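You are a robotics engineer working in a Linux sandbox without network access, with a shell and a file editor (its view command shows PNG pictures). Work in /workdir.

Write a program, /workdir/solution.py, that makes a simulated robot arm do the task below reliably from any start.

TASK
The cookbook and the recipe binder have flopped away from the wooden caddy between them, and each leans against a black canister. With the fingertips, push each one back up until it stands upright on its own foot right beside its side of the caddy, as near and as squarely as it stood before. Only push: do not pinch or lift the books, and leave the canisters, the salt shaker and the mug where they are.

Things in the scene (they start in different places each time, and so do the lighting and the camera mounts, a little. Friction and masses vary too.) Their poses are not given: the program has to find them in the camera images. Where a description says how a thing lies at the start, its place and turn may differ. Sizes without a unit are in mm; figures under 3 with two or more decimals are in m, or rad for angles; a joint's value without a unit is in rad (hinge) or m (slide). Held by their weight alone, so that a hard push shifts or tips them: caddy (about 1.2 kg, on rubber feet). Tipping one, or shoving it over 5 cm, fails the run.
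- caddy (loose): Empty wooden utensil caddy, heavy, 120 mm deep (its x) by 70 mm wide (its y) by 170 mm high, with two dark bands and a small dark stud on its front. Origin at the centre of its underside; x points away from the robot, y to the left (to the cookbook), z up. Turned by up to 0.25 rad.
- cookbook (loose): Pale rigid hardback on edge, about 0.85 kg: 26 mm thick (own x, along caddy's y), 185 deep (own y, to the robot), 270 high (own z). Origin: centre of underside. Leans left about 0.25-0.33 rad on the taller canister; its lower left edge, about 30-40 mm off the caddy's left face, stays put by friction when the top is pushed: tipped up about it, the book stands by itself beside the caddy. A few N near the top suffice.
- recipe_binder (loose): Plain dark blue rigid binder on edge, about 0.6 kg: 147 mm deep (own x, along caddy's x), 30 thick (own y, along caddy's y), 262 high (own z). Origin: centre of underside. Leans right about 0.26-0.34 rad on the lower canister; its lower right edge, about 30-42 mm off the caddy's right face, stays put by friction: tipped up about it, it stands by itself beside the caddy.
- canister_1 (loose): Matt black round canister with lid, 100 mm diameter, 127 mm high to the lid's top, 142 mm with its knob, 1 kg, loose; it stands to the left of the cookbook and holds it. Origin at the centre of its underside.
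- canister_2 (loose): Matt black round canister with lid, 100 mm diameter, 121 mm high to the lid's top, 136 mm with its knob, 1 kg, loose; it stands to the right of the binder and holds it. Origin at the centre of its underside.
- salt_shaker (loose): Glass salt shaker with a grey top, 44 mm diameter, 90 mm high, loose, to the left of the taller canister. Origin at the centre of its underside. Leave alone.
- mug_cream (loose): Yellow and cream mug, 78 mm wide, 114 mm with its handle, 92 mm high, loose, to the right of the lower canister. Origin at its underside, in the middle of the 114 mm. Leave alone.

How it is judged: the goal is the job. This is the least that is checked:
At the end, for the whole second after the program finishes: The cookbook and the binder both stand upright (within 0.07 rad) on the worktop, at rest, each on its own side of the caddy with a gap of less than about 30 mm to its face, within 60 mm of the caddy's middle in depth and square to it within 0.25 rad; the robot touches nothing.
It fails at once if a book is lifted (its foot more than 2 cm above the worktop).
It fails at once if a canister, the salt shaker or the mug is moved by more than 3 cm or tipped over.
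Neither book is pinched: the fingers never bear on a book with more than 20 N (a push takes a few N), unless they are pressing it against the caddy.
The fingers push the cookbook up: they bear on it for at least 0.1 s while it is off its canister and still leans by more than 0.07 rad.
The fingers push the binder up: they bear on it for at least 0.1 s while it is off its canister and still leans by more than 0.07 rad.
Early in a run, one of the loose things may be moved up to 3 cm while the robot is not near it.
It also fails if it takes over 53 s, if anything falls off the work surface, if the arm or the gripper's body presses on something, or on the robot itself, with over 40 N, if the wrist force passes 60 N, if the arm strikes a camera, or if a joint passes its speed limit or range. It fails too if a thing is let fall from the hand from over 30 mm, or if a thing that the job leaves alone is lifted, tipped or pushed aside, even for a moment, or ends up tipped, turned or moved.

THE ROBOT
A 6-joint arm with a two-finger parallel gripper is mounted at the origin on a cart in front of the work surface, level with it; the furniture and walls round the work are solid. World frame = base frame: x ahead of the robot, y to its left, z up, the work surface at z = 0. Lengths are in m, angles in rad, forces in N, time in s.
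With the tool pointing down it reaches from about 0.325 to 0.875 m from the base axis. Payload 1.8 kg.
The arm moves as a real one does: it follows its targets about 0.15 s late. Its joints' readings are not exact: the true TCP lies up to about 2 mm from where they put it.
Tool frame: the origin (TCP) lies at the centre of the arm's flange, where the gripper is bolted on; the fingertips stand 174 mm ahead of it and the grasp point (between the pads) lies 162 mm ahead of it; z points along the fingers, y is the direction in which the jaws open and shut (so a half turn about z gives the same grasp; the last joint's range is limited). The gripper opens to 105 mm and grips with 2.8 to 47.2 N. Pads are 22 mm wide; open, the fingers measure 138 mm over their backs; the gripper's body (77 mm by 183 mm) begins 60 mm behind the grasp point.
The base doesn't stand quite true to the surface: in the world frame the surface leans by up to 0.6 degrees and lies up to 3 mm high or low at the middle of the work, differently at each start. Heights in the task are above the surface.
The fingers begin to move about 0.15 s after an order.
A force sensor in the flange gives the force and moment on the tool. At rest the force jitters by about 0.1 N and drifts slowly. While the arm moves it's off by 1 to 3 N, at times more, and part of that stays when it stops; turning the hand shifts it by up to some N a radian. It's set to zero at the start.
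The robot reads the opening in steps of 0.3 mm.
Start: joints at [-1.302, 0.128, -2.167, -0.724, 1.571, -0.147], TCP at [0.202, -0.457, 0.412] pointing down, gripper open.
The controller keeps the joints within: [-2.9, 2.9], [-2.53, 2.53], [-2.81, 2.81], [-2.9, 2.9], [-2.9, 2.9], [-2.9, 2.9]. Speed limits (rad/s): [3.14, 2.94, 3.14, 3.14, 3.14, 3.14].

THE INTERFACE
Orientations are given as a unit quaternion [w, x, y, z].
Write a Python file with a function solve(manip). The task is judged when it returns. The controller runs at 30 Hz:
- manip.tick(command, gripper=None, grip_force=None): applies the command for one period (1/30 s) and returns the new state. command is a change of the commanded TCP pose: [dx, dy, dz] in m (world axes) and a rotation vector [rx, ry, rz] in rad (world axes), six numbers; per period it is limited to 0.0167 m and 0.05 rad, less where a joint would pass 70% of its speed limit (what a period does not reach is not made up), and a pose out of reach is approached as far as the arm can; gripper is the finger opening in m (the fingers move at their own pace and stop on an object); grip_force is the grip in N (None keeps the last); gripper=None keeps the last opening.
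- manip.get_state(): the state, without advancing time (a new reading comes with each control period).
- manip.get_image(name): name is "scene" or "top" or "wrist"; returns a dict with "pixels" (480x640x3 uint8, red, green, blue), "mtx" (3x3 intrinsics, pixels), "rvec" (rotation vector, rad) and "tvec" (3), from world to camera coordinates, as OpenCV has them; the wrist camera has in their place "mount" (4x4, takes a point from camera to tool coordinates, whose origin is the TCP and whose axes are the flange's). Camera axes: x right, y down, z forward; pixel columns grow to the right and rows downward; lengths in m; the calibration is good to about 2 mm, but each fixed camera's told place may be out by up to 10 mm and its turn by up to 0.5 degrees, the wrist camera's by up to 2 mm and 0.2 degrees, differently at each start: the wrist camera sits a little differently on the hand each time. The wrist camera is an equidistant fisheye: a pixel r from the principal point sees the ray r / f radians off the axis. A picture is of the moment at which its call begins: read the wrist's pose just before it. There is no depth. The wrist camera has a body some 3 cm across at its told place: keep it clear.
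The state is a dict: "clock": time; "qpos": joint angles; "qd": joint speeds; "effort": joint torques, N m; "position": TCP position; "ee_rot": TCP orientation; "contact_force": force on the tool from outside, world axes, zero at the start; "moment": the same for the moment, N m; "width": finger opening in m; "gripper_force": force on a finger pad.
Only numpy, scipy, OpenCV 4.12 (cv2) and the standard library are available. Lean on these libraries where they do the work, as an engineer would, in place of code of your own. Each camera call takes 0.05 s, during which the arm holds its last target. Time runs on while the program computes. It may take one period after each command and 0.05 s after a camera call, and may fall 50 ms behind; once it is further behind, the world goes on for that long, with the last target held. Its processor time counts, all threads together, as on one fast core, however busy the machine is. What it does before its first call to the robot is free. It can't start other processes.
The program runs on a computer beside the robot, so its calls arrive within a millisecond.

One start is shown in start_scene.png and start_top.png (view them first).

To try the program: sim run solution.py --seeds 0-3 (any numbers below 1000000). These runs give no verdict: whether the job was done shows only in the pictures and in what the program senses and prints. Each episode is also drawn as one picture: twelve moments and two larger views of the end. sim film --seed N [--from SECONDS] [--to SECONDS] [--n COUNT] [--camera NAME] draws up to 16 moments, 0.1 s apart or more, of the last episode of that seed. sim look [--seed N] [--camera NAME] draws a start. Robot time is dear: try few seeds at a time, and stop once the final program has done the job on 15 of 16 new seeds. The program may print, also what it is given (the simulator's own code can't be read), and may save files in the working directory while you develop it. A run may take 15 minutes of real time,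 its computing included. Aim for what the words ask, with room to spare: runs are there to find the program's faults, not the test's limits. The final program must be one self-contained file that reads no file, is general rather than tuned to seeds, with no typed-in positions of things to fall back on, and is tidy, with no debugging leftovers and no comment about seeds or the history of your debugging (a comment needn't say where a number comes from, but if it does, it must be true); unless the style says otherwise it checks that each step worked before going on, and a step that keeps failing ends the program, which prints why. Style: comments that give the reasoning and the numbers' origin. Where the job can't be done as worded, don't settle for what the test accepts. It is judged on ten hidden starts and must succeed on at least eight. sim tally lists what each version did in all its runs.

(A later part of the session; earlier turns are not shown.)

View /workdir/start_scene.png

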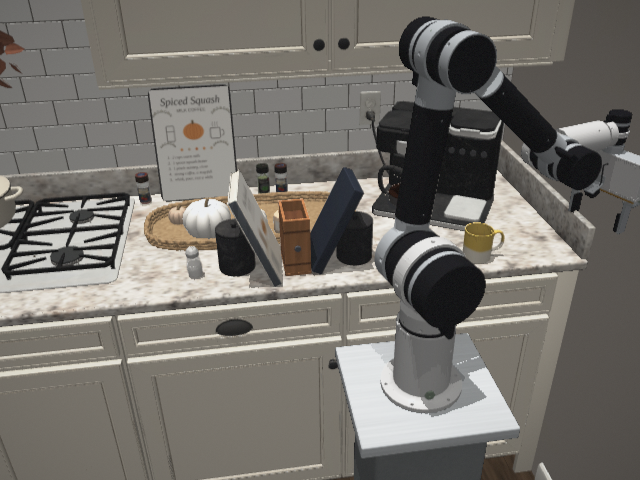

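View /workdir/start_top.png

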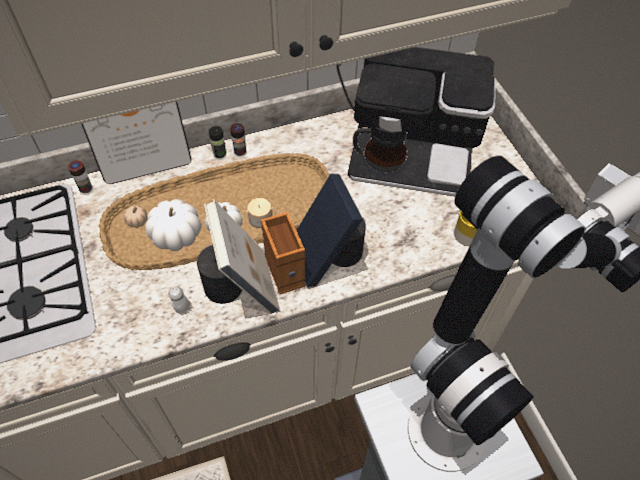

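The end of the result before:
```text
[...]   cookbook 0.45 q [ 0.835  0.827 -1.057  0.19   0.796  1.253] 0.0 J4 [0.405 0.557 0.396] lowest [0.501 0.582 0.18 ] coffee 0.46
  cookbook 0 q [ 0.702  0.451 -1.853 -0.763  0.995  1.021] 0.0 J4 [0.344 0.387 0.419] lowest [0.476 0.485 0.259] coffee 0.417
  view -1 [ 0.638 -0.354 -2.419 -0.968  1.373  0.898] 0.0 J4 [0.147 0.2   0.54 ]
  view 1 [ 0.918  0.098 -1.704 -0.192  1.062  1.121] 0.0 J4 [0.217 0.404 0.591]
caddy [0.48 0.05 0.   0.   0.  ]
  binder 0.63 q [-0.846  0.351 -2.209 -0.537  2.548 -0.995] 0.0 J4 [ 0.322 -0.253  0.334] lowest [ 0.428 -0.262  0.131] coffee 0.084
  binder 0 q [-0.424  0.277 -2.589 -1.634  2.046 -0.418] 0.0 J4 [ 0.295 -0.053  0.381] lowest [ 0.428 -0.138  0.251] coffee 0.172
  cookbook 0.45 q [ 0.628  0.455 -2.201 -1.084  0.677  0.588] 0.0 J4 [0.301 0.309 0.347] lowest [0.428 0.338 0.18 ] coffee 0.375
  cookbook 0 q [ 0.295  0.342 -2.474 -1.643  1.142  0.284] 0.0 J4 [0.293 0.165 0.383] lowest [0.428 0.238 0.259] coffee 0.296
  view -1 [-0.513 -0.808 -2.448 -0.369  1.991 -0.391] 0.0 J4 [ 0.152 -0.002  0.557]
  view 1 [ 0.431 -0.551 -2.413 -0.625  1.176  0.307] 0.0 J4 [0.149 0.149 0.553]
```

```bash
cd /workdir; cat > clear2.py <<'E'
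exec(open('clear.py').read().split('def hand')[0])
def hand(book,pose,pitch,tilt,twist,h=.022):
    R=Ro.from_matrix(axes_of(book,pose))*Ro.from_euler('YXZ',[-pitch,-book.side*tilt,book.side*twist])*DOWN
    tip=to_world(book,pose,np.array([[0,book.side*.02,book.size[2]-h]]))[0]
    return tip-R.apply([0,book.side*.0145,.174]),R
body=np.array([[x,y,z] for x in np.linspace(-.0385,.0385,5) for y in np.linspace(-.0915,.0915,21) for z in np.linspace(0.01,.102,4)])
def dcoffee(P):
    n=np.array([.84,-.54,0]);t=np.array([.54,.84,0]);o=np.array([.59,-.385,0])
    q=np.c_[(P-o)@n,(P-o)@t,P[:,2]];return np.linalg.norm(q-np.clip(q,0,[.3,.35,.31]),axis=1)
def dbox(sol,P):
    q=(P-sol[0])@sol[1];return np.linalg.norm(q-np.clip(q,-sol[2],sol[2]),axis=1)
for pitch,tilt,twist in ((.3,.2,0),(.4,.2,0),(.3,.2,.4),(.2,.2,.5)):
  print('=====',pitch,tilt,twist)
  for cx,cy,yaw in ((.54,-.05,.2),(.533,-.05,.09),(.49,-.05,-.2),(.55,.29,.2),(.48,.29,-.25),(.48,.1,-.25)):
    c=np.array([cx,cy,0,yaw,0])
    for b,ln in ((BINDER,.53),(COOKBOOK,.38)):
        pose=np.r_[to_world(CADDY,c,np.array([[0,b.side*.062,0]]))[0],yaw,ln]
        p,R=hand(b,pose,pitch,tilt,twist);q,e=ik(p,R);B=p+R.apply(body);ps=fk(q)[2]
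        cam=p+R.apply([[.073,.024,.02]]);tube=np.linspace(ps[3],ps[4],6)
        p2=pose.copy();p2[1]+=b.side*.02
        print(' ',c[[0,1,3]],b.name[:4],'q',q,'low %.3f coffee body %.3f cam %.3f wrist %.3f book %.3f'%(B[:,2].min(),dcoffee(B).min(),dcoffee(cam).min()-.02,dcoffee(tube).min()-.05,dbox(solid_of(b,p2),B).min()))
E
python3 clear2.py
```

```text
===== 0.3 0.2 0
  [ 0.54 -0.05  0.2 ] bind q [-0.744  0.605 -1.522 -0.094  2.23  -1.052] low 0.168 coffee body 0.000 cam -0.020 wrist -0.009 book 0.027
  [ 0.54 -0.05  0.2 ] cook q [ 0.351  0.424 -2.352 -1.459  0.965  0.043] low 0.212 coffee body 0.321 cam 0.381 wrist 0.423 book 0.029
  [ 0.533 -0.05   0.09 ] bind q [-0.791  0.53  -1.688 -0.231  2.257 -0.979] low 0.168 coffee body 0.008 cam -0.020 wrist 0.034 book 0.027
  [ 0.533 -0.05   0.09 ] cook q [ 0.355  0.407 -2.267 -1.277  0.941  0.18 ] low 0.212 coffee body 0.314 cam 0.368 wrist 0.413 book 0.029
  [ 0.49 -0.05 -0.2 ] bind q [-0.955  0.314 -2.139 -0.567  2.302 -0.823] low 0.168 coffee body 0.144 cam 0.120 wrist 0.172 book 0.027
  [ 0.49 -0.05 -0.2 ] cook q [ 0.349  0.367 -2.093 -0.851  0.921  0.534] low 0.212 coffee body 0.310 cam 0.341 wrist 0.394 book 0.029
  [0.55 0.29 0.2 ] bind q [-0.248  0.505 -2.1   -1.008  2.355 -0.405] low 0.168 coffee body 0.129 cam 0.122 wrist 0.154 book 0.027
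  [0.55 0.29 0.2 ] cook q [ 0.823  0.665 -1.503 -0.502  0.926  0.627] low 0.212 coffee body 0.585 cam 0.666 wrist 0.675 book 0.029
  [ 0.48  0.29 -0.25] bind q [-0.323  2.438 -3.461 -4.657  2.297  0.106] low 0.168 coffee body 0.331 cam 0.304 wrist 0.354 book 0.027
  [ 0.48  0.29 -0.25] cook q [ 0.784  0.773 -1.109  0.06   1.023  1.11 ] low 0.212 coffee body 0.580 cam 0.638 wrist 0.670 book 0.030
  [ 0.48  0.1  -0.25] bind q [-0.776  2.11  -3.704 -4.14   2.35  -0.515] low 0.168 coffee body 0.229 cam 0.201 wrist 0.251 book 0.027
  [ 0.48  0.1  -0.25] cook q [ 0.573  0.474 -1.738 -0.404  0.959  0.87 ] low 0.212 coffee body 0.417 cam 0.463 wrist 0.512 book 0.030
===== 0.4 0.2 0
  [ 0.54 -0.05  0.2 ] bind q [-0.765  0.584 -1.616 -0.215  2.307 -1.055] low 0.164 coffee body 0.000 cam -0.020 wrist 0.007 book 0.021
  [ 0.54 -0.05  0.2 ] cook q [ 0.351  0.515 -2.405 -1.722  0.963 -0.005] low 0.207 coffee body 0.327 cam 0.390 wrist 0.431 book 0.023
  [ 0.533 -0.05   0.09 ] bind q [-0.812  0.516 -1.781 -0.366  2.331 -0.976] low 0.164 coffee body 0.012 cam -0.005 wrist 0.050 book 0.021
  [ 0.533 -0.05   0.09 ] cook q [ 0.361  0.482 -2.329 -1.531  0.924  0.135] low 0.207 coffee body 0.321 cam 0.379 wrist 0.422 book 0.023
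  [ 0.49 -0.05 -0.2 ] bind q [-0.976  0.324 -2.23  -0.741  2.368 -0.807] low 0.164 coffee body 0.150 cam 0.136 wrist 0.189 book 0.021
  [ 0.49 -0.05 -0.2 ] cook q [ 0.365  0.402 -2.172 -1.061  0.872  0.505] low 0.207 coffee body 0.319 cam 0.355 wrist 0.405 book 0.023
  [0.55 0.29 0.2 ] bind q [-0.258  0.562 -2.177 -1.264  2.392 -0.345] low 0.164 coffee body 0.140 cam 0.133 wrist 0.168 book 0.021
  [0.55 0.29 0.2 ] cook q [ 0.837  0.668 -1.595 -0.69   0.87   0.6  ] low 0.207 coffee body 0.587 cam 0.670 wrist 0.678 book 0.023
  [ 0.48  0.29 -0.25] bind q [-0.316  2.67  -3.446 -5.009  2.281  0.179] low 0.164 coffee body 0.336 cam 0.319 wrist 0.371 book 0.021
  [ 0.48  0.29 -0.25] cook q [ 0.804  0.751 -1.197 -0.045  0.942  1.125] low 0.207 coffee body 0.586 cam 0.648 wrist 0.678 book 0.023
  [ 0.48  0.1  -0.25] bind q [-0.794  0.317 -2.672 -1.421  2.396 -0.471] low 0.164 coffee body 0.234 cam 0.216 wrist 0.269 book 0.021
  [ 0.48  0.1  -0.25] cook q [ 0.593  0.473 -1.818 -0.547  0.889  0.867] low 0.207 coffee body 0.425 cam 0.475 wrist 0.522 book 0.023
===== 0.3 0.2 0.4
  [ 0.54 -0.05  0.2 ] bind q [-0.749  0.595 -1.54  -0.099  2.228 -0.657] low 0.172 coffee body 0.003 cam -0.020 wrist -0.004 book 0.027
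  [ 0.54 -0.05  0.2 ] cook q [ 0.349  0.42  -2.371 -1.475  0.966 -0.359] low 0.215 coffee body 0.320 cam 0.400 wrist 0.425 book 0.030
  [ 0.533 -0.05   0.09 ] bind q [-0.796  0.521 -1.705 -0.235  2.255 -0.585] low 0.172 coffee body 0.043 cam 0.004 wrist 0.039 book 0.027
  [ 0.533 -0.05   0.09 ] cook q [ 0.355  0.402 -2.285 -1.29   0.941 -0.22 ] low 0.215 coffee body 0.310 cam 0.386 wrist 0.415 book 0.029
  [ 0.49 -0.05 -0.2 ] bind q [-0.96   0.303 -2.155 -0.568  2.301 -0.429] low 0.172 coffee body 0.151 cam 0.142 wrist 0.177 book 0.027
  [ 0.49 -0.05 -0.2 ] cook q [ 0.352  0.358 -2.11  -0.857  0.921  0.138] low 0.215 coffee body 0.296 cam 0.356 wrist 0.397 book 0.030
  [0.55 0.29 0.2 ] bind q [-0.249  0.497 -2.119 -1.018  2.355 -0.007] low 0.172 coffee body 0.160 cam 0.124 wrist 0.159 book 0.027
  [0.55 0.29 0.2 ] cook q [ 0.826  0.655 -1.524 -0.512  0.926  0.23 ] low 0.215 coffee body 0.584 cam 0.688 wrist 0.676 book 0.030
  [ 0.48  0.29 -0.25] bind q [-0.319  2.432 -3.444 -4.638  2.296  0.511] low 0.172 coffee body 0.353 cam 0.316 wrist 0.359 book 0.028
  [ 0.48  0.29 -0.25] cook q [ 0.789  0.763 -1.127  0.053  1.025  0.716] low 0.215 coffee body 0.579 cam 0.657 wrist 0.672 book 0.030
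  [ 0.48  0.1  -0.25] bind q [-0.779  0.197 -2.596 -1.116  2.35  -0.12 ] low 0.172 coffee body 0.250 cam 0.214 wrist 0.257 book 0.028
  [ 0.48  0.1  -0.25] cook q [ 0.577  0.466 -1.753 -0.408  0.96   0.475] low 0.215 coffee body 0.410 cam 0.480 wrist 0.515 book 0.030
===== 0.2 0.2 0.5
  [ 0.54 -0.05  0.2 ] bind q [-0.729  0.619 -1.447  0.016  2.152 -0.55 ] low 0.173 coffee body 0.000 cam -0.020 wrist -0.017 book 0.032
  [ 0.54 -0.05  0.2 ] cook q [ 0.346  0.348 -2.305 -1.22   0.972 -0.415] low 0.218 coffee body 0.314 cam 0.396 wrist 0.417 book 0.035
  [ 0.533 -0.05   0.09 ] bind q [-0.776  0.54  -1.614 -0.108  2.182 -0.483] low 0.173 coffee body 0.028 cam 0.001 wrist 0.023 book 0.032
  [ 0.533 -0.05   0.09 ] cook q [ 0.348  0.346 -2.213 -1.049  0.961 -0.28 ] low 0.218 coffee body 0.303 cam 0.382 wrist 0.406 book 0.034
  [ 0.49 -0.05 -0.2 ] bind q [-0.938  0.306 -2.065 -0.412  2.236 -0.339] low 0.173 coffee body 0.135 cam 0.135 wrist 0.161 book 0.032
  [ 0.49 -0.05 -0.2 ] cook q [ 0.337  0.339 -2.028 -0.664  0.971  0.059] low 0.218 coffee body 0.286 cam 0.348 wrist 0.385 book 0.035
  [0.55 0.29 0.2 ] bind q [-0.239  0.463 -2.031 -0.783  2.315  0.042] low 0.173 coffee body 0.158 cam 0.117 wrist 0.146 book 0.032
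  [0.55 0.29 0.2 ] cook q [ 0.813  0.662 -1.426 -0.334  0.983  0.149] low 0.218 coffee body 0.581 cam 0.690 wrist 0.673 book 0.035
  [ 0.48  0.29 -0.25] bind q [-0.322  0.503 -2.792 -1.922  2.304  0.54 ] low 0.173 coffee body 0.337 cam 0.308 wrist 0.343 book 0.033
  [ 0.48  0.29 -0.25] cook q [ 0.769  0.788 -1.039  0.157  1.105  0.599] low 0.218 coffee body 0.574 cam 0.653 wrist 0.664 book 0.035
  [ 0.48  0.1  -0.25] bind q [-0.761  0.135 -2.5   -0.86   2.303 -0.054] low 0.173 coffee body 0.234 cam 0.205 wrist 0.240 book 0.033
  [ 0.48  0.1  -0.25] cook q [ 0.557  0.473 -1.674 -0.273  1.03   0.373] low 0.218 coffee body 0.402 cam 0.475 wrist 0.505 book 0.035
```

```bash
cd /workdir; cat > solution.py <<'E'
"""Stand the leaning cookbook and binder back up beside the caddy.

1. The top camera finds the caddy roughly.
2. Two wrist pictures, from left and right, give the poses of the caddy and the
   books: boxes of the stated sizes are fitted to the edges in the pictures.
3. The hand comes down over a book with its jaws held well apart.  The pad of
   the outer fingertip pushes the book's top edge along its arc about the foot;
   the other finger stays clear, so the book is never gripped.  Past its balance
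   point the book settles on its foot by itself.
4. The books are measured again after every push.

A push takes 1 to 2 N, less than the force sensor's error in motion, so the
cameras guide and check it and the force only serves as a guard.
"""
import itertools
from dataclasses import dataclass

import cv2
import numpy as np
from scipy.optimize import least_squares
from scipy.spatial.transform import Rotation


@dataclass(frozen=True)
class Thing:
    name: str
    size: tuple     # depth, thickness, height, from the task
    side: int       # +1 left of the caddy, -1 right of it
    blunt: float    # how far inside the sharp box its rounded edges appear


CADDY = Thing("caddy", (0.120, 0.070, 0.170), 0, 0.0005)
COOKBOOK = Thing("cookbook", (0.185, 0.026, 0.270), +1, 0.0005)
BINDER = Thing("binder", (0.147, 0.030, 0.262), -1, 0.0012)
BOOKS = (BINDER, COOKBOOK)      # the arm arrives from the right, so binder first

# A pose is [x, y, z, yaw, lean].  A book's origin is the middle of the outer
# foot edge that it tips about, and its lean is positive away from the caddy.
# The caddy's origin is the centre of its underside.
X, Y, Z, YAW, LEAN = range(5)
UP = np.array([0.0, 0.0, 1.0])

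RATE = 30                   # control periods per second
FINGER_LENGTH = 0.174       # flange to fingertips
POINT_DOWN = Rotation.from_euler("x", np.pi)    # with the camera on the far side

# Peak speeds, about 60% of the controller's limits so that no step is clipped.
SPEED, TURN_SPEED = 0.32, 0.9
FORCE_GUARD = 10.0          # N: above sensor error plus push, half the 20 N allowed

OVERLAP = 0.015             # the top edge meets the pad this far from its tip
CLEARANCE = 0.014           # from each finger to the book on the way down
HOVER = 0.065               # fingertips' rise from the push height to clear the book
PUSH_PITCH = 0.2            # keeps the hand back from the things behind the books
PUSH_SPEED = 0.25           # rad/s at most, so that the book is not thrown
# The books balance at a lean of thickness / height, about 0.1 rad.  Stopping at
# 0.02 rad is well past that, yet 5 mm short of pressing them against the caddy.
STOP_LEAN = 0.02

UPRIGHT = 0.04              # the task allows 0.07 rad; the fit is good to about 0.01
MIN_SUPPORT = 0.40
MAX_TRIES = 3
DEADLINE = 53.0 - 14.0      # the last time to start a push and its check


class Failure(Exception):
    """The job cannot go on; the message says why."""


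# ---------------------------------------------------------------- geometry

def axes_of(thing, pose):
    turn = np.stack([pose[..., YAW], -thing.side * pose[..., LEAN]], -1)
    return Rotation.from_euler("ZX", turn).as_matrix()


def centre_of(thing):
    return np.array([0.0, -thing.side * thing.size[1] / 2, thing.size[2] / 2])


def to_world(thing, pose, points):
    """Points (n, 3) of the thing in the world, for one pose or a stack of poses."""
    return points @ np.swapaxes(axes_of(thing, pose), -1, -2) + pose[..., None, :3]


def solid_of(thing, pose):
    """The thing as a box: centre, axes, half sizes."""
    axes = axes_of(thing, pose)
    return pose[:3] + axes @ centre_of(thing), axes, np.array(thing.size) / 2


def top_edge(book, pose):
    """Middle of the book's outer top edge."""
    return pose[:3] + book.size[2] * axes_of(book, pose)[:, 2]


def edge_samples(thing, spacing):
    """Points on the 12 edges, with the edge's direction and its two faces' normals."""
    half = np.array(thing.size) / 2 - thing.blunt
    rows = []
    for axis, tangent in enumerate(np.eye(3)):
        a, b = np.delete(np.eye(3), axis, 0)
        count = max(1, round(thing.size[axis] / spacing))
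        steps = 2 * (np.arange(count) + 0.5) / count - 1
        for face_a, face_b, step in itertools.product((a, -a), (b, -b), steps):
            point = centre_of(thing) + half * (face_a + face_b + step * tangent)
            rows.append((point, tangent, face_a, face_b))
    return np.swapaxes(rows, 0, 1)


def hidden_by(solid, eye, points):
    """Which lines of sight pass through the box (slab test)."""
    centre, axes, half = solid
    ray = (points - eye) @ axes + 1e-12
    t = (np.array([-half, half])[:, None] - (eye - centre) @ axes) / ray
    enter, leave = t.min(0).max(-1), t.max(0).min(-1)
    return (enter < leave) & (enter < 1) & (leave > 0)


# ------------------------------------------------------------------ vision

def sample(image, uv):
    return cv2.remap(image, uv.astype(np.float32), None, cv2.INTER_LINEAR,
                     borderMode=cv2.BORDER_REPLICATE)


class View:
    """A picture and its camera's pose; a wrist picture needs the robot's state."""

    def __init__(self, image, state=None):
        self.pixels = image["pixels"]
        # The square root lifts the dark binder's edges towards the pale book's.
        self.tone = np.sqrt(self.pixels.astype(np.float32) + 8)
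        self.focal, self.principal = image["mtx"][0, 0], image["mtx"][:2, 2]
        self.fisheye = "mount" in image
        self.hand = []
        if self.fisheye:
            tool = Rotation.from_quat(state["ee_rot"], scalar_first=True).as_matrix()
            self.axes = tool @ image["mount"][:3, :3]
            self.eye = state["position"] + tool @ image["mount"][:3, 3]
            # Boxes that cover the two fingers and the body as this camera sees them.
            finger = state["width"] / 2 + 0.008
            for centre, half in (((0, finger, 0.138), (0.013, 0.011, 0.038)),
                                 ((0, -finger, 0.138), (0.013, 0.011, 0.038)),
                                 ((0, 0, 0.051), (0.028, 0.095, 0.056))):
                self.hand.append((state["position"] + tool @ centre, tool, np.array(half)))
        else:
            self.axes = cv2.Rodrigues(image["rvec"])[0].T
            self.eye = -self.axes @ image["tvec"]

    def project(self, points):
        p = (points - self.eye) @ self.axes
        if self.fisheye:
            r = np.hypot(p[..., 0], p[..., 1]) + 1e-9
            scale = np.arctan2(r, p[..., 2]) / r
        else:
            scale = 1 / p[..., 2]
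        return self.principal + p[..., :2] * (self.focal * scale)[..., None]

    def visible_edges(self, thing, pose, spacing, others):
        """Edge samples in sight: own-frame points, pixels, image tangents and normals."""
        points, tangents, face_a, face_b = edge_samples(thing, spacing)
        to_eye = (self.eye - pose[:3]) @ axes_of(thing, pose) - points
        world = to_world(thing, pose, points)
        uv = self.project(world)
        seen = ((to_eye * face_a).sum(1) > 0) | ((to_eye * face_b).sum(1) > 0)
        seen &= ((uv > 6) & (uv < np.array(self.pixels.shape[1::-1]) - 6)).all(1)
        for solid in self.hand + others:
            seen &= ~hidden_by(solid, self.eye, world)
        if not seen.any():
            raise Failure(f"the {thing.name} is out of sight")
        along = self.project(to_world(thing, pose, points + 0.001 * tangents)) - uv
        along /= np.linalg.norm(along, axis=1, keepdims=True)
        return points[seen], uv[seen], along[seen], along[seen, ::-1] * (-1, 1)

    def match_edges(self, thing, pose, others, reach):
        """Look up to `reach` pixels to each side of the model's edges for real ones.

        Returns the model points, the pixels found, the edge normals, weights
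        (0 to 1, growing with contrast) and the distances from model to picture.
        """
        points, uv, along, normal = self.visible_edges(thing, pose, 0.008, others)
        # Averaging 9 pixels along the edge evens out the granite's speckle.
        strip = (uv[:, None, None]
                 + np.arange(-reach - 2, reach + 3)[:, None, None] * normal[:, None, None]
                 + np.arange(-4, 5, 2)[:, None] * along[:, None, None])
        profile = sample(self.tone, strip.reshape(len(uv), -1, 2))
        profile = profile.reshape(*strip.shape[:3], 3).mean(2)
        step = np.linalg.norm(profile[:, 2:] - profile[:, :-2], axis=-1)
        # Take the strongest peak, favouring near ones; a parabola gives its sub-pixel place.
        shifts = np.arange(-reach, reach + 1)
        left, mid, right = step[:, :-2], step[:, 1:-1], step[:, 2:]
        merit = (mid >= left) * (mid > right) * mid * np.exp(-(shifts / reach) ** 2)
        pick = np.arange(len(uv)), merit.argmax(1)
        left, mid, right = left[pick], mid[pick], right[pick]
        vertex = 0.5 * (right - left) / np.maximum(2 * mid - left - right, 1e-6)
        shift = shifts[pick[1]] + np.clip(vertex, -0.5, 0.5)
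        weight = (merit[pick] > 0) * mid / (mid + 1.5)
        return points, uv + shift[:, None] * normal, normal, weight, shift


def spot_caddy(top):
    """Rough caddy pose: the reddest caddy-sized patch with less red on both sides."""
    cell = 0.004
    # The part of the worktop within the arm's reach, at the caddy's half height.
    x, y = np.meshgrid(np.arange(0.25, 0.95, cell), np.arange(-0.7, 0.7, cell), indexing="ij")
    uv = top.project(np.dstack([x, y, np.full_like(x, CADDY.size[2] / 2)]))
    rgb = sample(top.pixels, uv).astype(np.float32)
    red = (rgb[..., 0] - rgb[..., 1]) / (rgb[..., 0] + rgb[..., 1] + 40)   # 40 mutes dark noise
    # Seen aslant the caddy covers about 17 by 41 cells; the wide window adds the books.
    score = 2 * cv2.blur(red, (17, 41)) - cv2.blur(red, (45, 41))
    best = np.unravel_index(score.argmax(), score.shape)
    return np.array([x[best], y[best], 0.0, 0.0, 0.0])


def outline_contrast(thing, poses, views, others):
    """Coarse score of many poses at once: contrast across the outline, blurred."""
    typical = np.median(poses, 0)
    total = np.zeros(len(poses))
    for view in views:
        points, _, _, normal = view.visible_edges(thing, typical, 0.03, others)
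        uv = view.project(to_world(thing, poses, points))
        blurred = cv2.GaussianBlur(view.tone, (0, 0), 2.0)
        step = sample(blurred, uv + 2.5 * normal) - sample(blurred, uv - 2.5 * normal)
        contrast = np.linalg.norm(step, axis=-1)
        total += (contrast / (contrast + 2.0)).mean(1)      # no single edge may dominate
    return total


def support(thing, pose, views, others):
    """0 to 1: how much of the outline lies within about 2 pixels of a clear edge."""
    matches = [view.match_edges(thing, pose, others, 3) for view in views]
    return np.concatenate([weight * np.exp(-shift ** 2 / 8) for *_, weight, shift in matches]).mean()


def refine(thing, pose, views, others):
    """Pull the model's edges onto the pictures', searching ever nearer."""
    def residuals(p, matches):
        # Everything stands on the worktop, and the caddy does not lean.
        rows = [[p[Z] / 0.001, p[LEAN] * (thing is CADDY)]]
        for view, (points, found, normal, weight, _) in zip(views, matches):
            rows.append(weight * ((view.project(to_world(thing, p, points)) - found) * normal).sum(1))
        return np.concatenate(rows)

    for reach in (7, 4, 3):
        matches = [view.match_edges(thing, pose, others, reach) for view in views]
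        pose = least_squares(residuals, pose, args=(matches,), loss="soft_l1", f_scale=0.5,
                             x_scale=(1, 1, 1, 10, 5), max_nfev=6).x
    return pose


def locate(thing, candidates, views, others):
    """Refine the four best distinct candidates; return the best supported pose."""
    score = outline_contrast(thing, candidates, views, others)
    depth, _, height = thing.size
    marks = to_world(thing, candidates, np.array([[-depth / 2, 0, height], [depth / 2, 0, height], [0, 0, 0]]))
    fits = []
    for _ in range(4):
        best = score.argmax()
        pose = refine(thing, candidates[best], views, others)
        fits.append((support(thing, pose, views, others), pose))
        score[np.abs(marks - marks[best]).max((1, 2)) < 0.012] = 0
    quality, pose = max(fits, key=lambda fit: fit[0])
    return pose if quality >= MIN_SUPPORT else None


def grid(*ranges):
    return [axis.ravel() for axis in np.meshgrid(*ranges)]


def span(half, step):
    return step * np.arange(-round(half / step), round(half / step) + 1)


def caddy_candidates(guess, reach, turn):
    dx, dy, dyaw = grid(span(reach, 0.005), span(reach, 0.005), span(turn, 0.06))
    return guess + np.c_[dx, dy, 0 * dx, dyaw, 0 * dx]


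def book_candidates(book, caddy):
    """Poses beside the caddy, from upright to leaning about 0.6 rad.

    That is wider than the task's range: a foot can slide in against the caddy,
    and the book then leans further.
    """
    depth, foot, head, dyaw = grid(span(0.036, 0.009), np.arange(0.061, 0.095, 0.008),
                                   np.arange(0.055, 0.22, 0.004), span(0.08, 0.04))
    lean = np.arcsin((head - foot) / book.size[2])
    place = to_world(CADDY, caddy, np.c_[depth, book.side * foot, 0 * foot])
    return np.c_[place, caddy[YAW] + dyaw, lean][lean > -0.03]


def fit_scene(views, caddy):
    """Poses of the caddy and both books, or None if the pictures don't bear them out."""
    # The reach covers the top camera's error plus a 3 cm move of the caddy.
    caddy = locate(CADDY, caddy_candidates(caddy, 0.05, 0.12), views, [])
    if caddy is None:
        return None
    scene = {CADDY: caddy}
    for book in BOOKS:
        scene[book] = locate(book, book_candidates(book, caddy), views, [solid_of(CADDY, caddy)])
        if scene[book] is None:
            return None
    return scene


# ------------------------------------------------------------------ motion

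class Arm:
    """Smooth, force-guarded moves; keeps track of the commanded flange pose."""

    def __init__(self, manip):
        self.manip = manip
        self.opening = None
        self.sync()

    def sync(self):
        state = self.manip.get_state()
        self.position = np.array(state["position"])
        self.rotation = Rotation.from_quat(state["ee_rot"], scalar_first=True)

    def clock(self):
        return self.manip.get_state()["clock"]

    def wait(self, seconds):
        for _ in range(round(seconds * RATE)):
            self.manip.tick(np.zeros(6), gripper=self.opening)

    def follow(self, path, seconds, guard=FORCE_GUARD):
        """Run path(0..1) -> (position, rotation) with cosine easing; False if blocked."""
        baseline = self.manip.get_state()["contact_force"]
        steps = int(np.ceil(seconds * RATE))
        for i in range(1, steps + 1):
            position, rotation = path((1 - np.cos(np.pi * i / steps)) / 2)
            command = np.r_[position - self.position, (rotation * self.rotation.inv()).as_rotvec()]
            state = self.manip.tick(command, gripper=self.opening)
            self.position, self.rotation = position, rotation
            if np.linalg.norm(state["contact_force"] - baseline) > guard:
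                return False
        return True

    def move(self, position, rotation=None, speed=SPEED, guard=FORCE_GUARD):
        """Straight move of the flange; False if blocked."""
        start, facing = self.position, self.rotation
        turn = np.zeros(3) if rotation is None else (rotation * facing.inv()).as_rotvec()
        # Cosine easing peaks at pi / 2 times the mean speed.
        seconds = np.pi / 2 * max(np.linalg.norm(position - start) / speed,
                                  np.linalg.norm(turn) / TURN_SPEED, 0.25)
        return self.follow(lambda u: (start + u * (position - start), Rotation.from_rotvec(u * turn) * facing),
                           seconds, guard)

    def go(self, position, rotation):
        """Move through free space, come to rest and check the arrival."""
        for _ in range(2):
            if not self.move(position, rotation):
                self.wait(0.3)
                raise Failure("the hand met something on its way")
            self.wait(0.35)     # the arm runs 0.15 s behind its targets
            self.sync()
            if (np.linalg.norm(self.position - position) < 0.004
                    and (self.rotation * rotation.inv()).magnitude() < 0.02):
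                return
        raise Failure(f"the arm cannot reach {np.round(position, 3)}")

    def look(self):
        state = self.manip.get_state()
        return View(self.manip.get_image("wrist"), state)


# --------------------------------------------------------------------- job

def survey(arm, caddy, first_side):
    """Measure the scene from both sides; returns the poses and the two views."""
    for _ in range(2):
        views = []
        for side in (first_side, -first_side):
            # From here, above and in front, both books fit in the picture above
            # the fingers and the canisters hide none of the edges in sight.  The
            # 0.02 makes up for the camera sitting to the right of the flange.
            place = to_world(CADDY, caddy, np.array([[-0.225, 0.11 * side + 0.02, 0.55]]))[0]
            arm.go(place, Rotation.from_euler("ZXY", [caddy[YAW], -0.25 * side, -0.45]) * POINT_DOWN)
            views.append(arm.look())
        scene = fit_scene(views, caddy)
        if scene:
            return scene, views
        first_side = -first_side
    raise Failure("cannot make out the caddy and both books in the wrist pictures")


def placement(book, scene):
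    """The book's gap to the caddy once upright, its offset in depth and its skew."""
    depth, across, _ = (scene[book][:3] - scene[CADDY][:3]) @ axes_of(CADDY, scene[CADDY])
    gap = book.side * across - book.size[1] - CADDY.size[1] / 2
    return gap, depth, scene[book][YAW] - scene[CADDY][YAW]


def push_up(arm, book, scene, views):
    """Tip one book up with the outer fingertip; gives up the try if the book has moved."""
    pose, others = scene[book], [solid_of(CADDY, scene[CADDY])]
    thickness = book.size[1]
    outward = book.side * np.array([-np.sin(pose[YAW]), np.cos(pose[YAW]), 0.0])
    rotation = Rotation.from_euler("ZY", [pose[YAW], -PUSH_PITCH]) * POINT_DOWN
    # The slanted book's width at the fingertips' depth, and room on both sides.
    opening = thickness / np.cos(pose[LEAN]) + OVERLAP * abs(np.tan(pose[LEAN])) + 2 * CLEARANCE

    def flange(edge):
        """Where the flange is when the outer pad touches this point of the top edge."""
        return edge - OVERLAP * UP - outward * opening / 2 - rotation.apply([0, 0, FINGER_LENGTH])

    arm.opening = opening
    arm.go(flange(top_edge(book, pose)) + CLEARANCE * outward + HOVER * UP, rotation)

    # A close look confirms that the book is still there and sharpens its pose.
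    close = arm.look()
    pose = refine(book, pose, views + [close], others)
    if support(book, pose, [close], others) < MIN_SUPPORT:
        print(f"the {book.name} is not where it was measured")
        return

    def arc(u):
        tipped = pose.copy()
        tipped[LEAN] += u * (STOP_LEAN - pose[LEAN])
        # A foot that has slid in against the caddy is wedged out again as the book rises.
        gap = placement(book, {**scene, book: pose})[0] + thickness * (1 - np.cos(tipped[LEAN]))
        return flange(top_edge(book, tipped)) + max(0.0, -gap) * outward, rotation

    done = (arm.move(arc(0)[0] + CLEARANCE * outward, rotation, speed=0.12)
            and arm.move(arc(0)[0], speed=0.04)
            and arm.follow(arc, np.pi / 2 * max(abs(pose[LEAN] - STOP_LEAN), 0.1) / PUSH_SPEED))
    if done:
        arm.wait(0.8)       # the pad stays near, so the book can't rock back past its balance
        arm.move(arm.position + CLEARANCE / 2 * outward)
    else:
        print(f"the fingers met too much force at the {book.name}")
    if not arm.move(arm.position + HOVER * UP, speed=0.18, guard=2 * FORCE_GUARD):
        raise Failure(f"the hand is caught at the {book.name}")


def stand_books_up(manip):
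    arm = Arm(manip)
    top = View(manip.get_image("top"))
    caddy = locate(CADDY, caddy_candidates(spot_caddy(top), 0.06, 0.3), [top], [])
    if caddy is None:
        raise Failure("cannot find the caddy in the top picture")

    # Up first, so that the swing to the work passes above the books.
    arm.go(arm.position + 0.08 * UP, arm.rotation)
    scene, views = survey(arm, caddy, first_side=-1)

    tries = dict.fromkeys(BOOKS, 0)
    while leaning := [book for book in BOOKS if abs(scene[book][LEAN]) > UPRIGHT]:
        book = leaning[0]
        if tries[book] == MAX_TRIES or arm.clock() > DEADLINE:
            raise Failure(f"the {book.name} still leans {scene[book][LEAN]:.2f} rad "
                          f"after {tries[book]} tries and {arm.clock():.0f} s")
        tries[book] += 1
        push_up(arm, book, scene, views)
        scene, views = survey(arm, scene[CADDY], first_side=book.side)

    for book in BOOKS:
        gap, depth, skew = placement(book, scene)
        print(f"{book.name}: lean {scene[book][LEAN]:.3f} rad, gap {1000 * gap:.0f} mm, "
              f"depth offset {1000 * depth:.0f} mm, skew {skew:.3f} rad")
        if gap > 0.03 or abs(depth) > 0.06 or abs(skew) > 0.25:     # the task's limits
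            raise Failure(f"the {book.name} stands, but not close and square beside the caddy")


def solve(manip):
    try:
        stand_books_up(manip)
        print("Both books stand upright beside the caddy.")
    except Failure as failure:
        print(f"Stopped: {failure}.")
E
cat > devtail.py <<'E'


# ---- development harness (not part of the solution)
import pickle as _pk, os as _os, time as _tm
_solve, _fit, _support = solve, fit_scene, support
class _M:
    def __init__(s, m): s.m=m; s.log=[]; s.views=[]
    def tick(s,*a,**k):
        r=s.m.tick(*a,**k); s.log.append(r); return r
    def get_state(s): return s.m.get_state()
    def get_image(s,n):
        st=s.m.get_state(); im=s.m.get_image(n); s.views.append((n,st,im)); return im
def solve(manip):
    global fit_scene, support
    m=_M(manip); scenes=[]
    def fit_scene(views,caddy):
        sc=_fit(views,caddy); scenes.append(sc and {k.name:v for k,v in sc.items()})
        if sc:
            print('t=%.1f'%m.get_state()['clock'],'caddy',np.round(sc[CADDY][:4],4),' | '.join('%s lean %.3f gap %.1f dep %.1f skew %.3f'%(b.name[:4],sc[b][LEAN],*(np.array(placement(b,sc))*(1e3,1e3,1))) for b in BOOKS))
        else: print('fit failed')
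        return sc
    try: _solve(m)
    finally:
        m.get_image('top'); m.get_image('scene')
        n=len([f for f in _os.listdir('data') if f.startswith('r_')]); print('saved r_%d'%n)
        _pk.dump(dict(log=m.log,views=m.views,scenes=scenes),open('data/r_%d.pkl'%n,'wb'))
E
cat solution.py devtail.py > dev.py; sim run dev.py --seeds 2
```

```text
seed 2: ran (41.97 s, 2.0 s of it while the program computed)
  peaks (forces smoothed over 0.04 s; joint_speed as a share of its limit): {'wrist_N': 4.87, 'joint_speed': 0.35}
  printed:
    t=5.6 caddy [ 0.5249 -0.009  -0.001   0.1688] bind lean 0.413 gap -3.5 dep -0.7 skew -0.006 | cook lean 0.326 gap 8.5 dep -9.7 skew -0.007
    t=16.8 caddy [ 0.5248 -0.0088 -0.0009  0.1691] bind lean 0.471 gap -4.1 dep -0.8 skew -0.007 | cook lean 0.326 gap 8.4 dep -9.3 skew -0.006
    t=28.4 caddy [ 0.5248 -0.0087 -0.001   0.1688] bind lean 0.544 gap -5.3 dep -1.2 skew -0.001 | cook lean 0.325 gap 8.2 dep -9.4 skew -0.005
    t=40.6 caddy [ 0.5247 -0.0085 -0.001   0.1704] bind lean 0.613 gap -6.5 dep -2.2 skew 0.000 | cook lean 0.326 gap 8.0 dep -9.3 skew -0.007
    Stopped: the binder still leans 0.61 rad after 3 tries and 41 s.
    saved r_0
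seed 2 drawn, picture: /workdir/pics/film_3_2.png
1 run
```

View /workdir/pics/film_3_2.png

```bash
cd /workdir; sim film --seed 2 --from 7.5 --to 14 --n 16 --camera wrist; python3 - <<'E'
import pickle,numpy as np
np.set_printoptions(precision=3,suppress=True,linewidth=150)
d=pickle.load(open('data/r_0.pkl','rb'))
for s in d['log'][::3]:
    if 7<s['clock']<14.5: print(round(s['clock'],2),s['position'],s['contact_force'],round(s['gripper_force'],2),s['width'])
E
```

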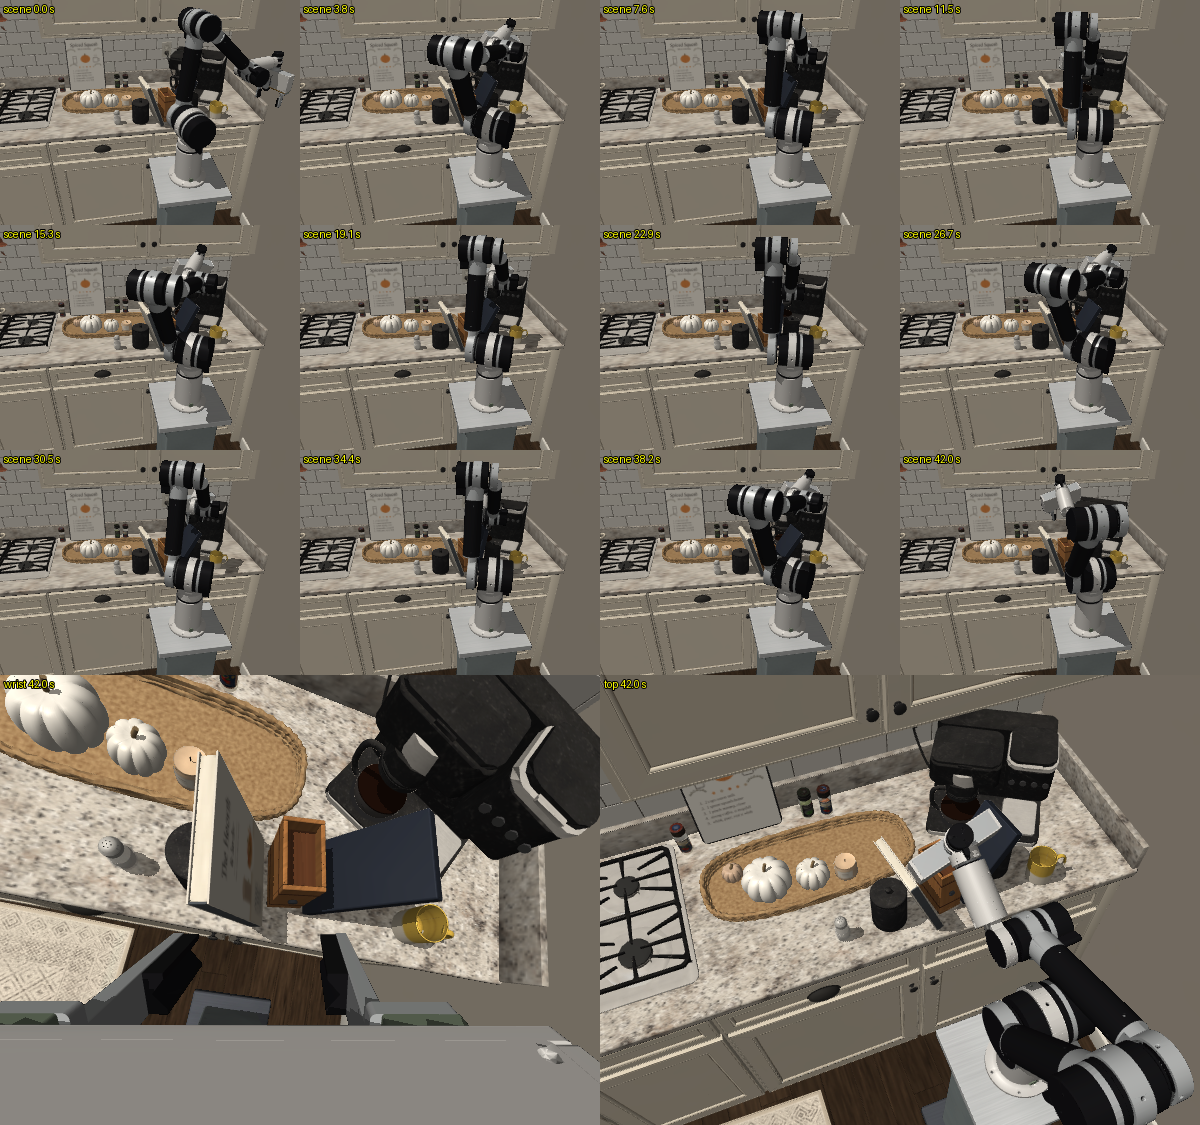

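```text
picture: /workdir/pics/part_0_2.png
7.05 [ 0.488 -0.128  0.467] [-0.788  3.343  0.356] 0.0 0.06744
7.15 [ 0.5   -0.141  0.462] [0.329 2.761 1.101] 0.0 0.06744
7.25 [ 0.508 -0.15   0.458] [-1.191  2.419  0.444] 0.0 0.06744
7.35 [ 0.513 -0.156  0.457] [-1.247  3.052  0.066] 0.0 0.06744
7.45 [ 0.514 -0.158  0.458] [-0.883  2.797  0.247] 0.0 0.06744
7.55 [ 0.515 -0.159  0.458] [-0.887  2.967  0.317] 0.0 0.06744
7.7 [ 0.515 -0.159  0.459] [-0.953  3.304  0.014] 0.0 0.06744
7.8 [ 0.515 -0.159  0.459] [-1.103  2.962  0.132] 0.0 0.06744
7.9 [ 0.515 -0.159  0.458] [-1.984  2.773 -0.302] 0.0 0.06744
8.0 [ 0.516 -0.16   0.455] [-0.554  2.591  2.139] 0.0 0.06744
8.1 [ 0.516 -0.16   0.445] [-0.095  2.421  2.236] 0.0 0.06744
8.2 [ 0.516 -0.161  0.433] [-0.554  2.419  1.112] 0.0 0.06744
8.3 [ 0.516 -0.161  0.421] [-0.947  3.226  0.827] 0.0 0.06744
8.4 [ 0.517 -0.162  0.41 ] [-0.18   2.8    0.504] 0.0 0.06744
8.5 [ 0.517 -0.162  0.401] [-0.321  1.972  0.191] 0.0 0.06744
8.6 [ 0.516 -0.162  0.395] [-0.409  2.452 -0.167] 0.0 0.06744
8.7 [ 0.516 -0.162  0.394] [-0.61   2.402  0.655] 0.0 0.06744
8.8 [ 0.515 -0.161  0.393] [-0.474  2.329  0.825] 0.0 0.06744
8.9 [ 0.514 -0.161  0.392] [-0.268  2.487  0.589] 0.0 0.06744
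9.0 [ 0.513 -0.157  0.391] [-1.16   2.362  0.385] 0.0 0.06744
9.1 [ 0.513 -0.153  0.391] [-0.844  2.384  0.302] 0.0 0.06744
9.2 [ 0.513 -0.15   0.393] [-0.612  2.58  -0.24 ] 0.0 0.06744
9.3 [ 0.513 -0.148  0.394] [-0.631  2.072 -0.024] 0.0 0.06744
9.4 [ 0.513 -0.147  0.394] [-0.775  2.416  0.323] 0.0 0.06744
9.5 [ 0.513 -0.145  0.395] [-0.568  1.242 -0.849] 0.38 0.06744
9.6 [ 0.512 -0.143  0.396] [-0.661  0.895 -0.75 ] 0.38 0.06744
9.7 [ 0.512 -0.14   0.398] [-0.414  1.175 -0.298] 0.37 0.06744
9.8 [ 0.511 -0.137  0.4  ] [-0.452  0.693  0.545] 0.61 0.06744
9.9 [ 0.511 -0.133  0.401] [-0.466  0.547  1.506] 0.76 0.06744
10.0 [ 0.51  -0.128  0.403] [-0.667  1.113  2.104] 0.66 0.06744
10.1 [ 0.509 -0.123  0.404] [0.011 0.981 0.856] 0.56 0.06744
10.2 [ 0.508 -0.118  0.406] [-0.675  0.809  1.249] 0.48 0.06744
10.3 [ 0.507 -0.112  0.407] [0.119 1.149 0.493] 0.39 0.06744
10.4 [ 0.506 -0.106  0.409] [-0.919  1.693  0.724] 0.32 0.06744
10.5 [ 0.505 -0.1    0.41 ] [-0.765  1.843  0.933] 0.26 0.06744
10.6 [ 0.504 -0.094  0.411] [-0.661  2.     0.588] 0.19 0.06744
10.7 [ 0.503 -0.088  0.412] [0.116 3.092 0.481] 0.13 0.06744
10.8 [ 0.502 -0.082  0.413] [-0.83   1.947  0.883] 0.08 0.06744
10.9 [ 0.501 -0.077  0.414] [-0.445  1.302  1.696] 0.43 0.06744
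11.0 [ 0.5   -0.072  0.415] [-0.41   1.469  0.943] 0.38 0.06744
11.1 [ 0.499 -0.067  0.415] [-1.057  1.878  1.041] 0.33 0.06744
11.2 [ 0.499 -0.063  0.415] [-0.41   2.125  1.42 ] 0.29 0.06744
11.3 [ 0.498 -0.059  0.415] [-0.779  2.018  1.186] 0.26 0.06744
11.4 [ 0.498 -0.056  0.415] [-0.455  1.642  1.033] 0.24 0.06744
11.5 [ 0.497 -0.054  0.415] [-0.802  1.623  0.666] 0.22 0.06744
11.6 [ 0.497 -0.052  0.415] [-0.94   2.018 -0.076] 0.17 0.06744
11.7 [ 0.497 -0.051  0.415] [-0.779  2.039 -0.09 ] 0.16 0.06744
11.8 [ 0.497 -0.051  0.416] [-0.974  2.201  0.048] 0.17 0.06744
11.9 [ 0.497 -0.051  0.416] [-0.74   1.847  0.175] 0.17 0.06744
12.0 [ 0.497 -0.051  0.416] [-0.488  1.942  0.097] 0.17 0.06744
12.1 [ 0.497 -0.051  0.416] [-0.451  1.917  0.001] 0.17 0.06744
12.2 [ 0.497 -0.051  0.416] [-0.796  2.024  0.026] 0.17 0.06744
12.3 [ 0.497 -0.051  0.416] [-0.661  2.085  0.062] 0.17 0.06744
12.4 [ 0.497 -0.051  0.416] [-0.54   1.842  0.04 ] 0.17 0.06744
12.5 [ 0.497 -0.051  0.416] [-0.661  1.733 -0.247] 0.17 0.06744
12.6 [ 0.497 -0.051  0.416] [-0.706  1.797 -0.18 ] 0.17 0.06744
12.7 [ 0.497 -0.051  0.416] [-0.576  1.548  0.357] 0.18 0.06744
12.8 [ 0.497 -0.052  0.416] [-0.401  2.82   0.048] 0.15 0.06744
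12.9 [ 0.496 -0.054  0.416] [-0.662  2.626 -0.037] 0.19 0.06744
13.0 [ 0.497 -0.056  0.416] [-0.4    2.192 -0.842] 0.21 0.06744
13.1 [ 0.498 -0.057  0.424] [-0.096  2.687 -0.921] 0.2 0.06744
13.2 [ 0.498 -0.057  0.438] [-0.276  2.404 -0.691] 0.0 0.06744
13.3 [ 0.498 -0.057  0.456] [-1.26  3.74  0.48] 0.0 0.06744
13.4 [ 0.497 -0.057  0.47 ] [-0.491  2.459  0.491] 0.0 0.06744
13.5 [ 0.497 -0.057  0.479] [-0.444  2.695  0.71 ] 0.0 0.06744
13.6 [ 0.495 -0.059  0.481] [-0.885  2.464 -0.713] 0.0 0.06744
13.7 [ 0.488 -0.064  0.487] [ 0.137  2.112 -0.025] 0.0 0.06744
13.8 [ 0.473 -0.071  0.492] [-0.231  2.199  0.163] 0.0 0.06744
13.9 [ 0.451 -0.08   0.501] [0.289 3.088 1.135] 0.0 0.06744
14.0 [ 0.426 -0.091  0.511] [-1.202  1.726  0.558] 0.0 0.06744
14.1 [ 0.399 -0.103  0.522] [0.702 1.944 0.565] 0.0 0.06744
14.2 [ 0.373 -0.114  0.533] [-1.349  1.779  1.091] 0.0 0.06744
14.3 [ 0.35  -0.123  0.543] [-0.142  3.061  1.209] 0.0 0.06744
14.4 [ 0.332 -0.13   0.547] [-0.816  1.341  0.394] 0.0 0.06744
```

View /workdir/pics/part_0_2.png

```bash
cd /workdir; cat > t5.py <<'E'
import pickle,numpy as np,cv2
from solution import *
d=pickle.load(open('data/r_0.pkl','rb'));d1=pickle.load(open('data/p1_0.pkl','rb'))
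c=np.array([0.5249,-0.009,-0.001,0.1688,0]);out=[]
V=[View(v[2],v[1]) for v in d['views'] if v[0]=='wrist'];W=[View(v[2],v[1]) for v in d1['views'] if v[0]=='wrist']
for v,pts in [(V[0],[(-.06,-.035),(.06,-.035)]),(V[2],[(-.06,-.035),(.06,-.035)]),(V[1],[(-.06,.035),(.06,.035),(-.06,-.035)]),(W[0],[(-.06,-.035)]),(W[2],[(-.06,.035),(.06,.035)]),(W[5],[(-.06,.035),(.06,.035)])]:
    for p in pts:
        u=v.project(to_world(CADDY,c,np.array([[*p,0]])))[0]
        o=cv2.getRectSubPix(v.pixels[...,::-1].copy(),(50,50),tuple(map(float,u)));o=(255*(o/255)**.55).astype('u1')
        out.append(cv2.resize(o,None,fx=8,fy=8,interpolation=cv2.INTER_CUBIC))
cv2.imwrite('pics/m.png',np.vstack([np.hstack(out[i:i+4]) for i in (0,4,8)]))
E
python3 t5.py
```

View /workdir/pics/m.png

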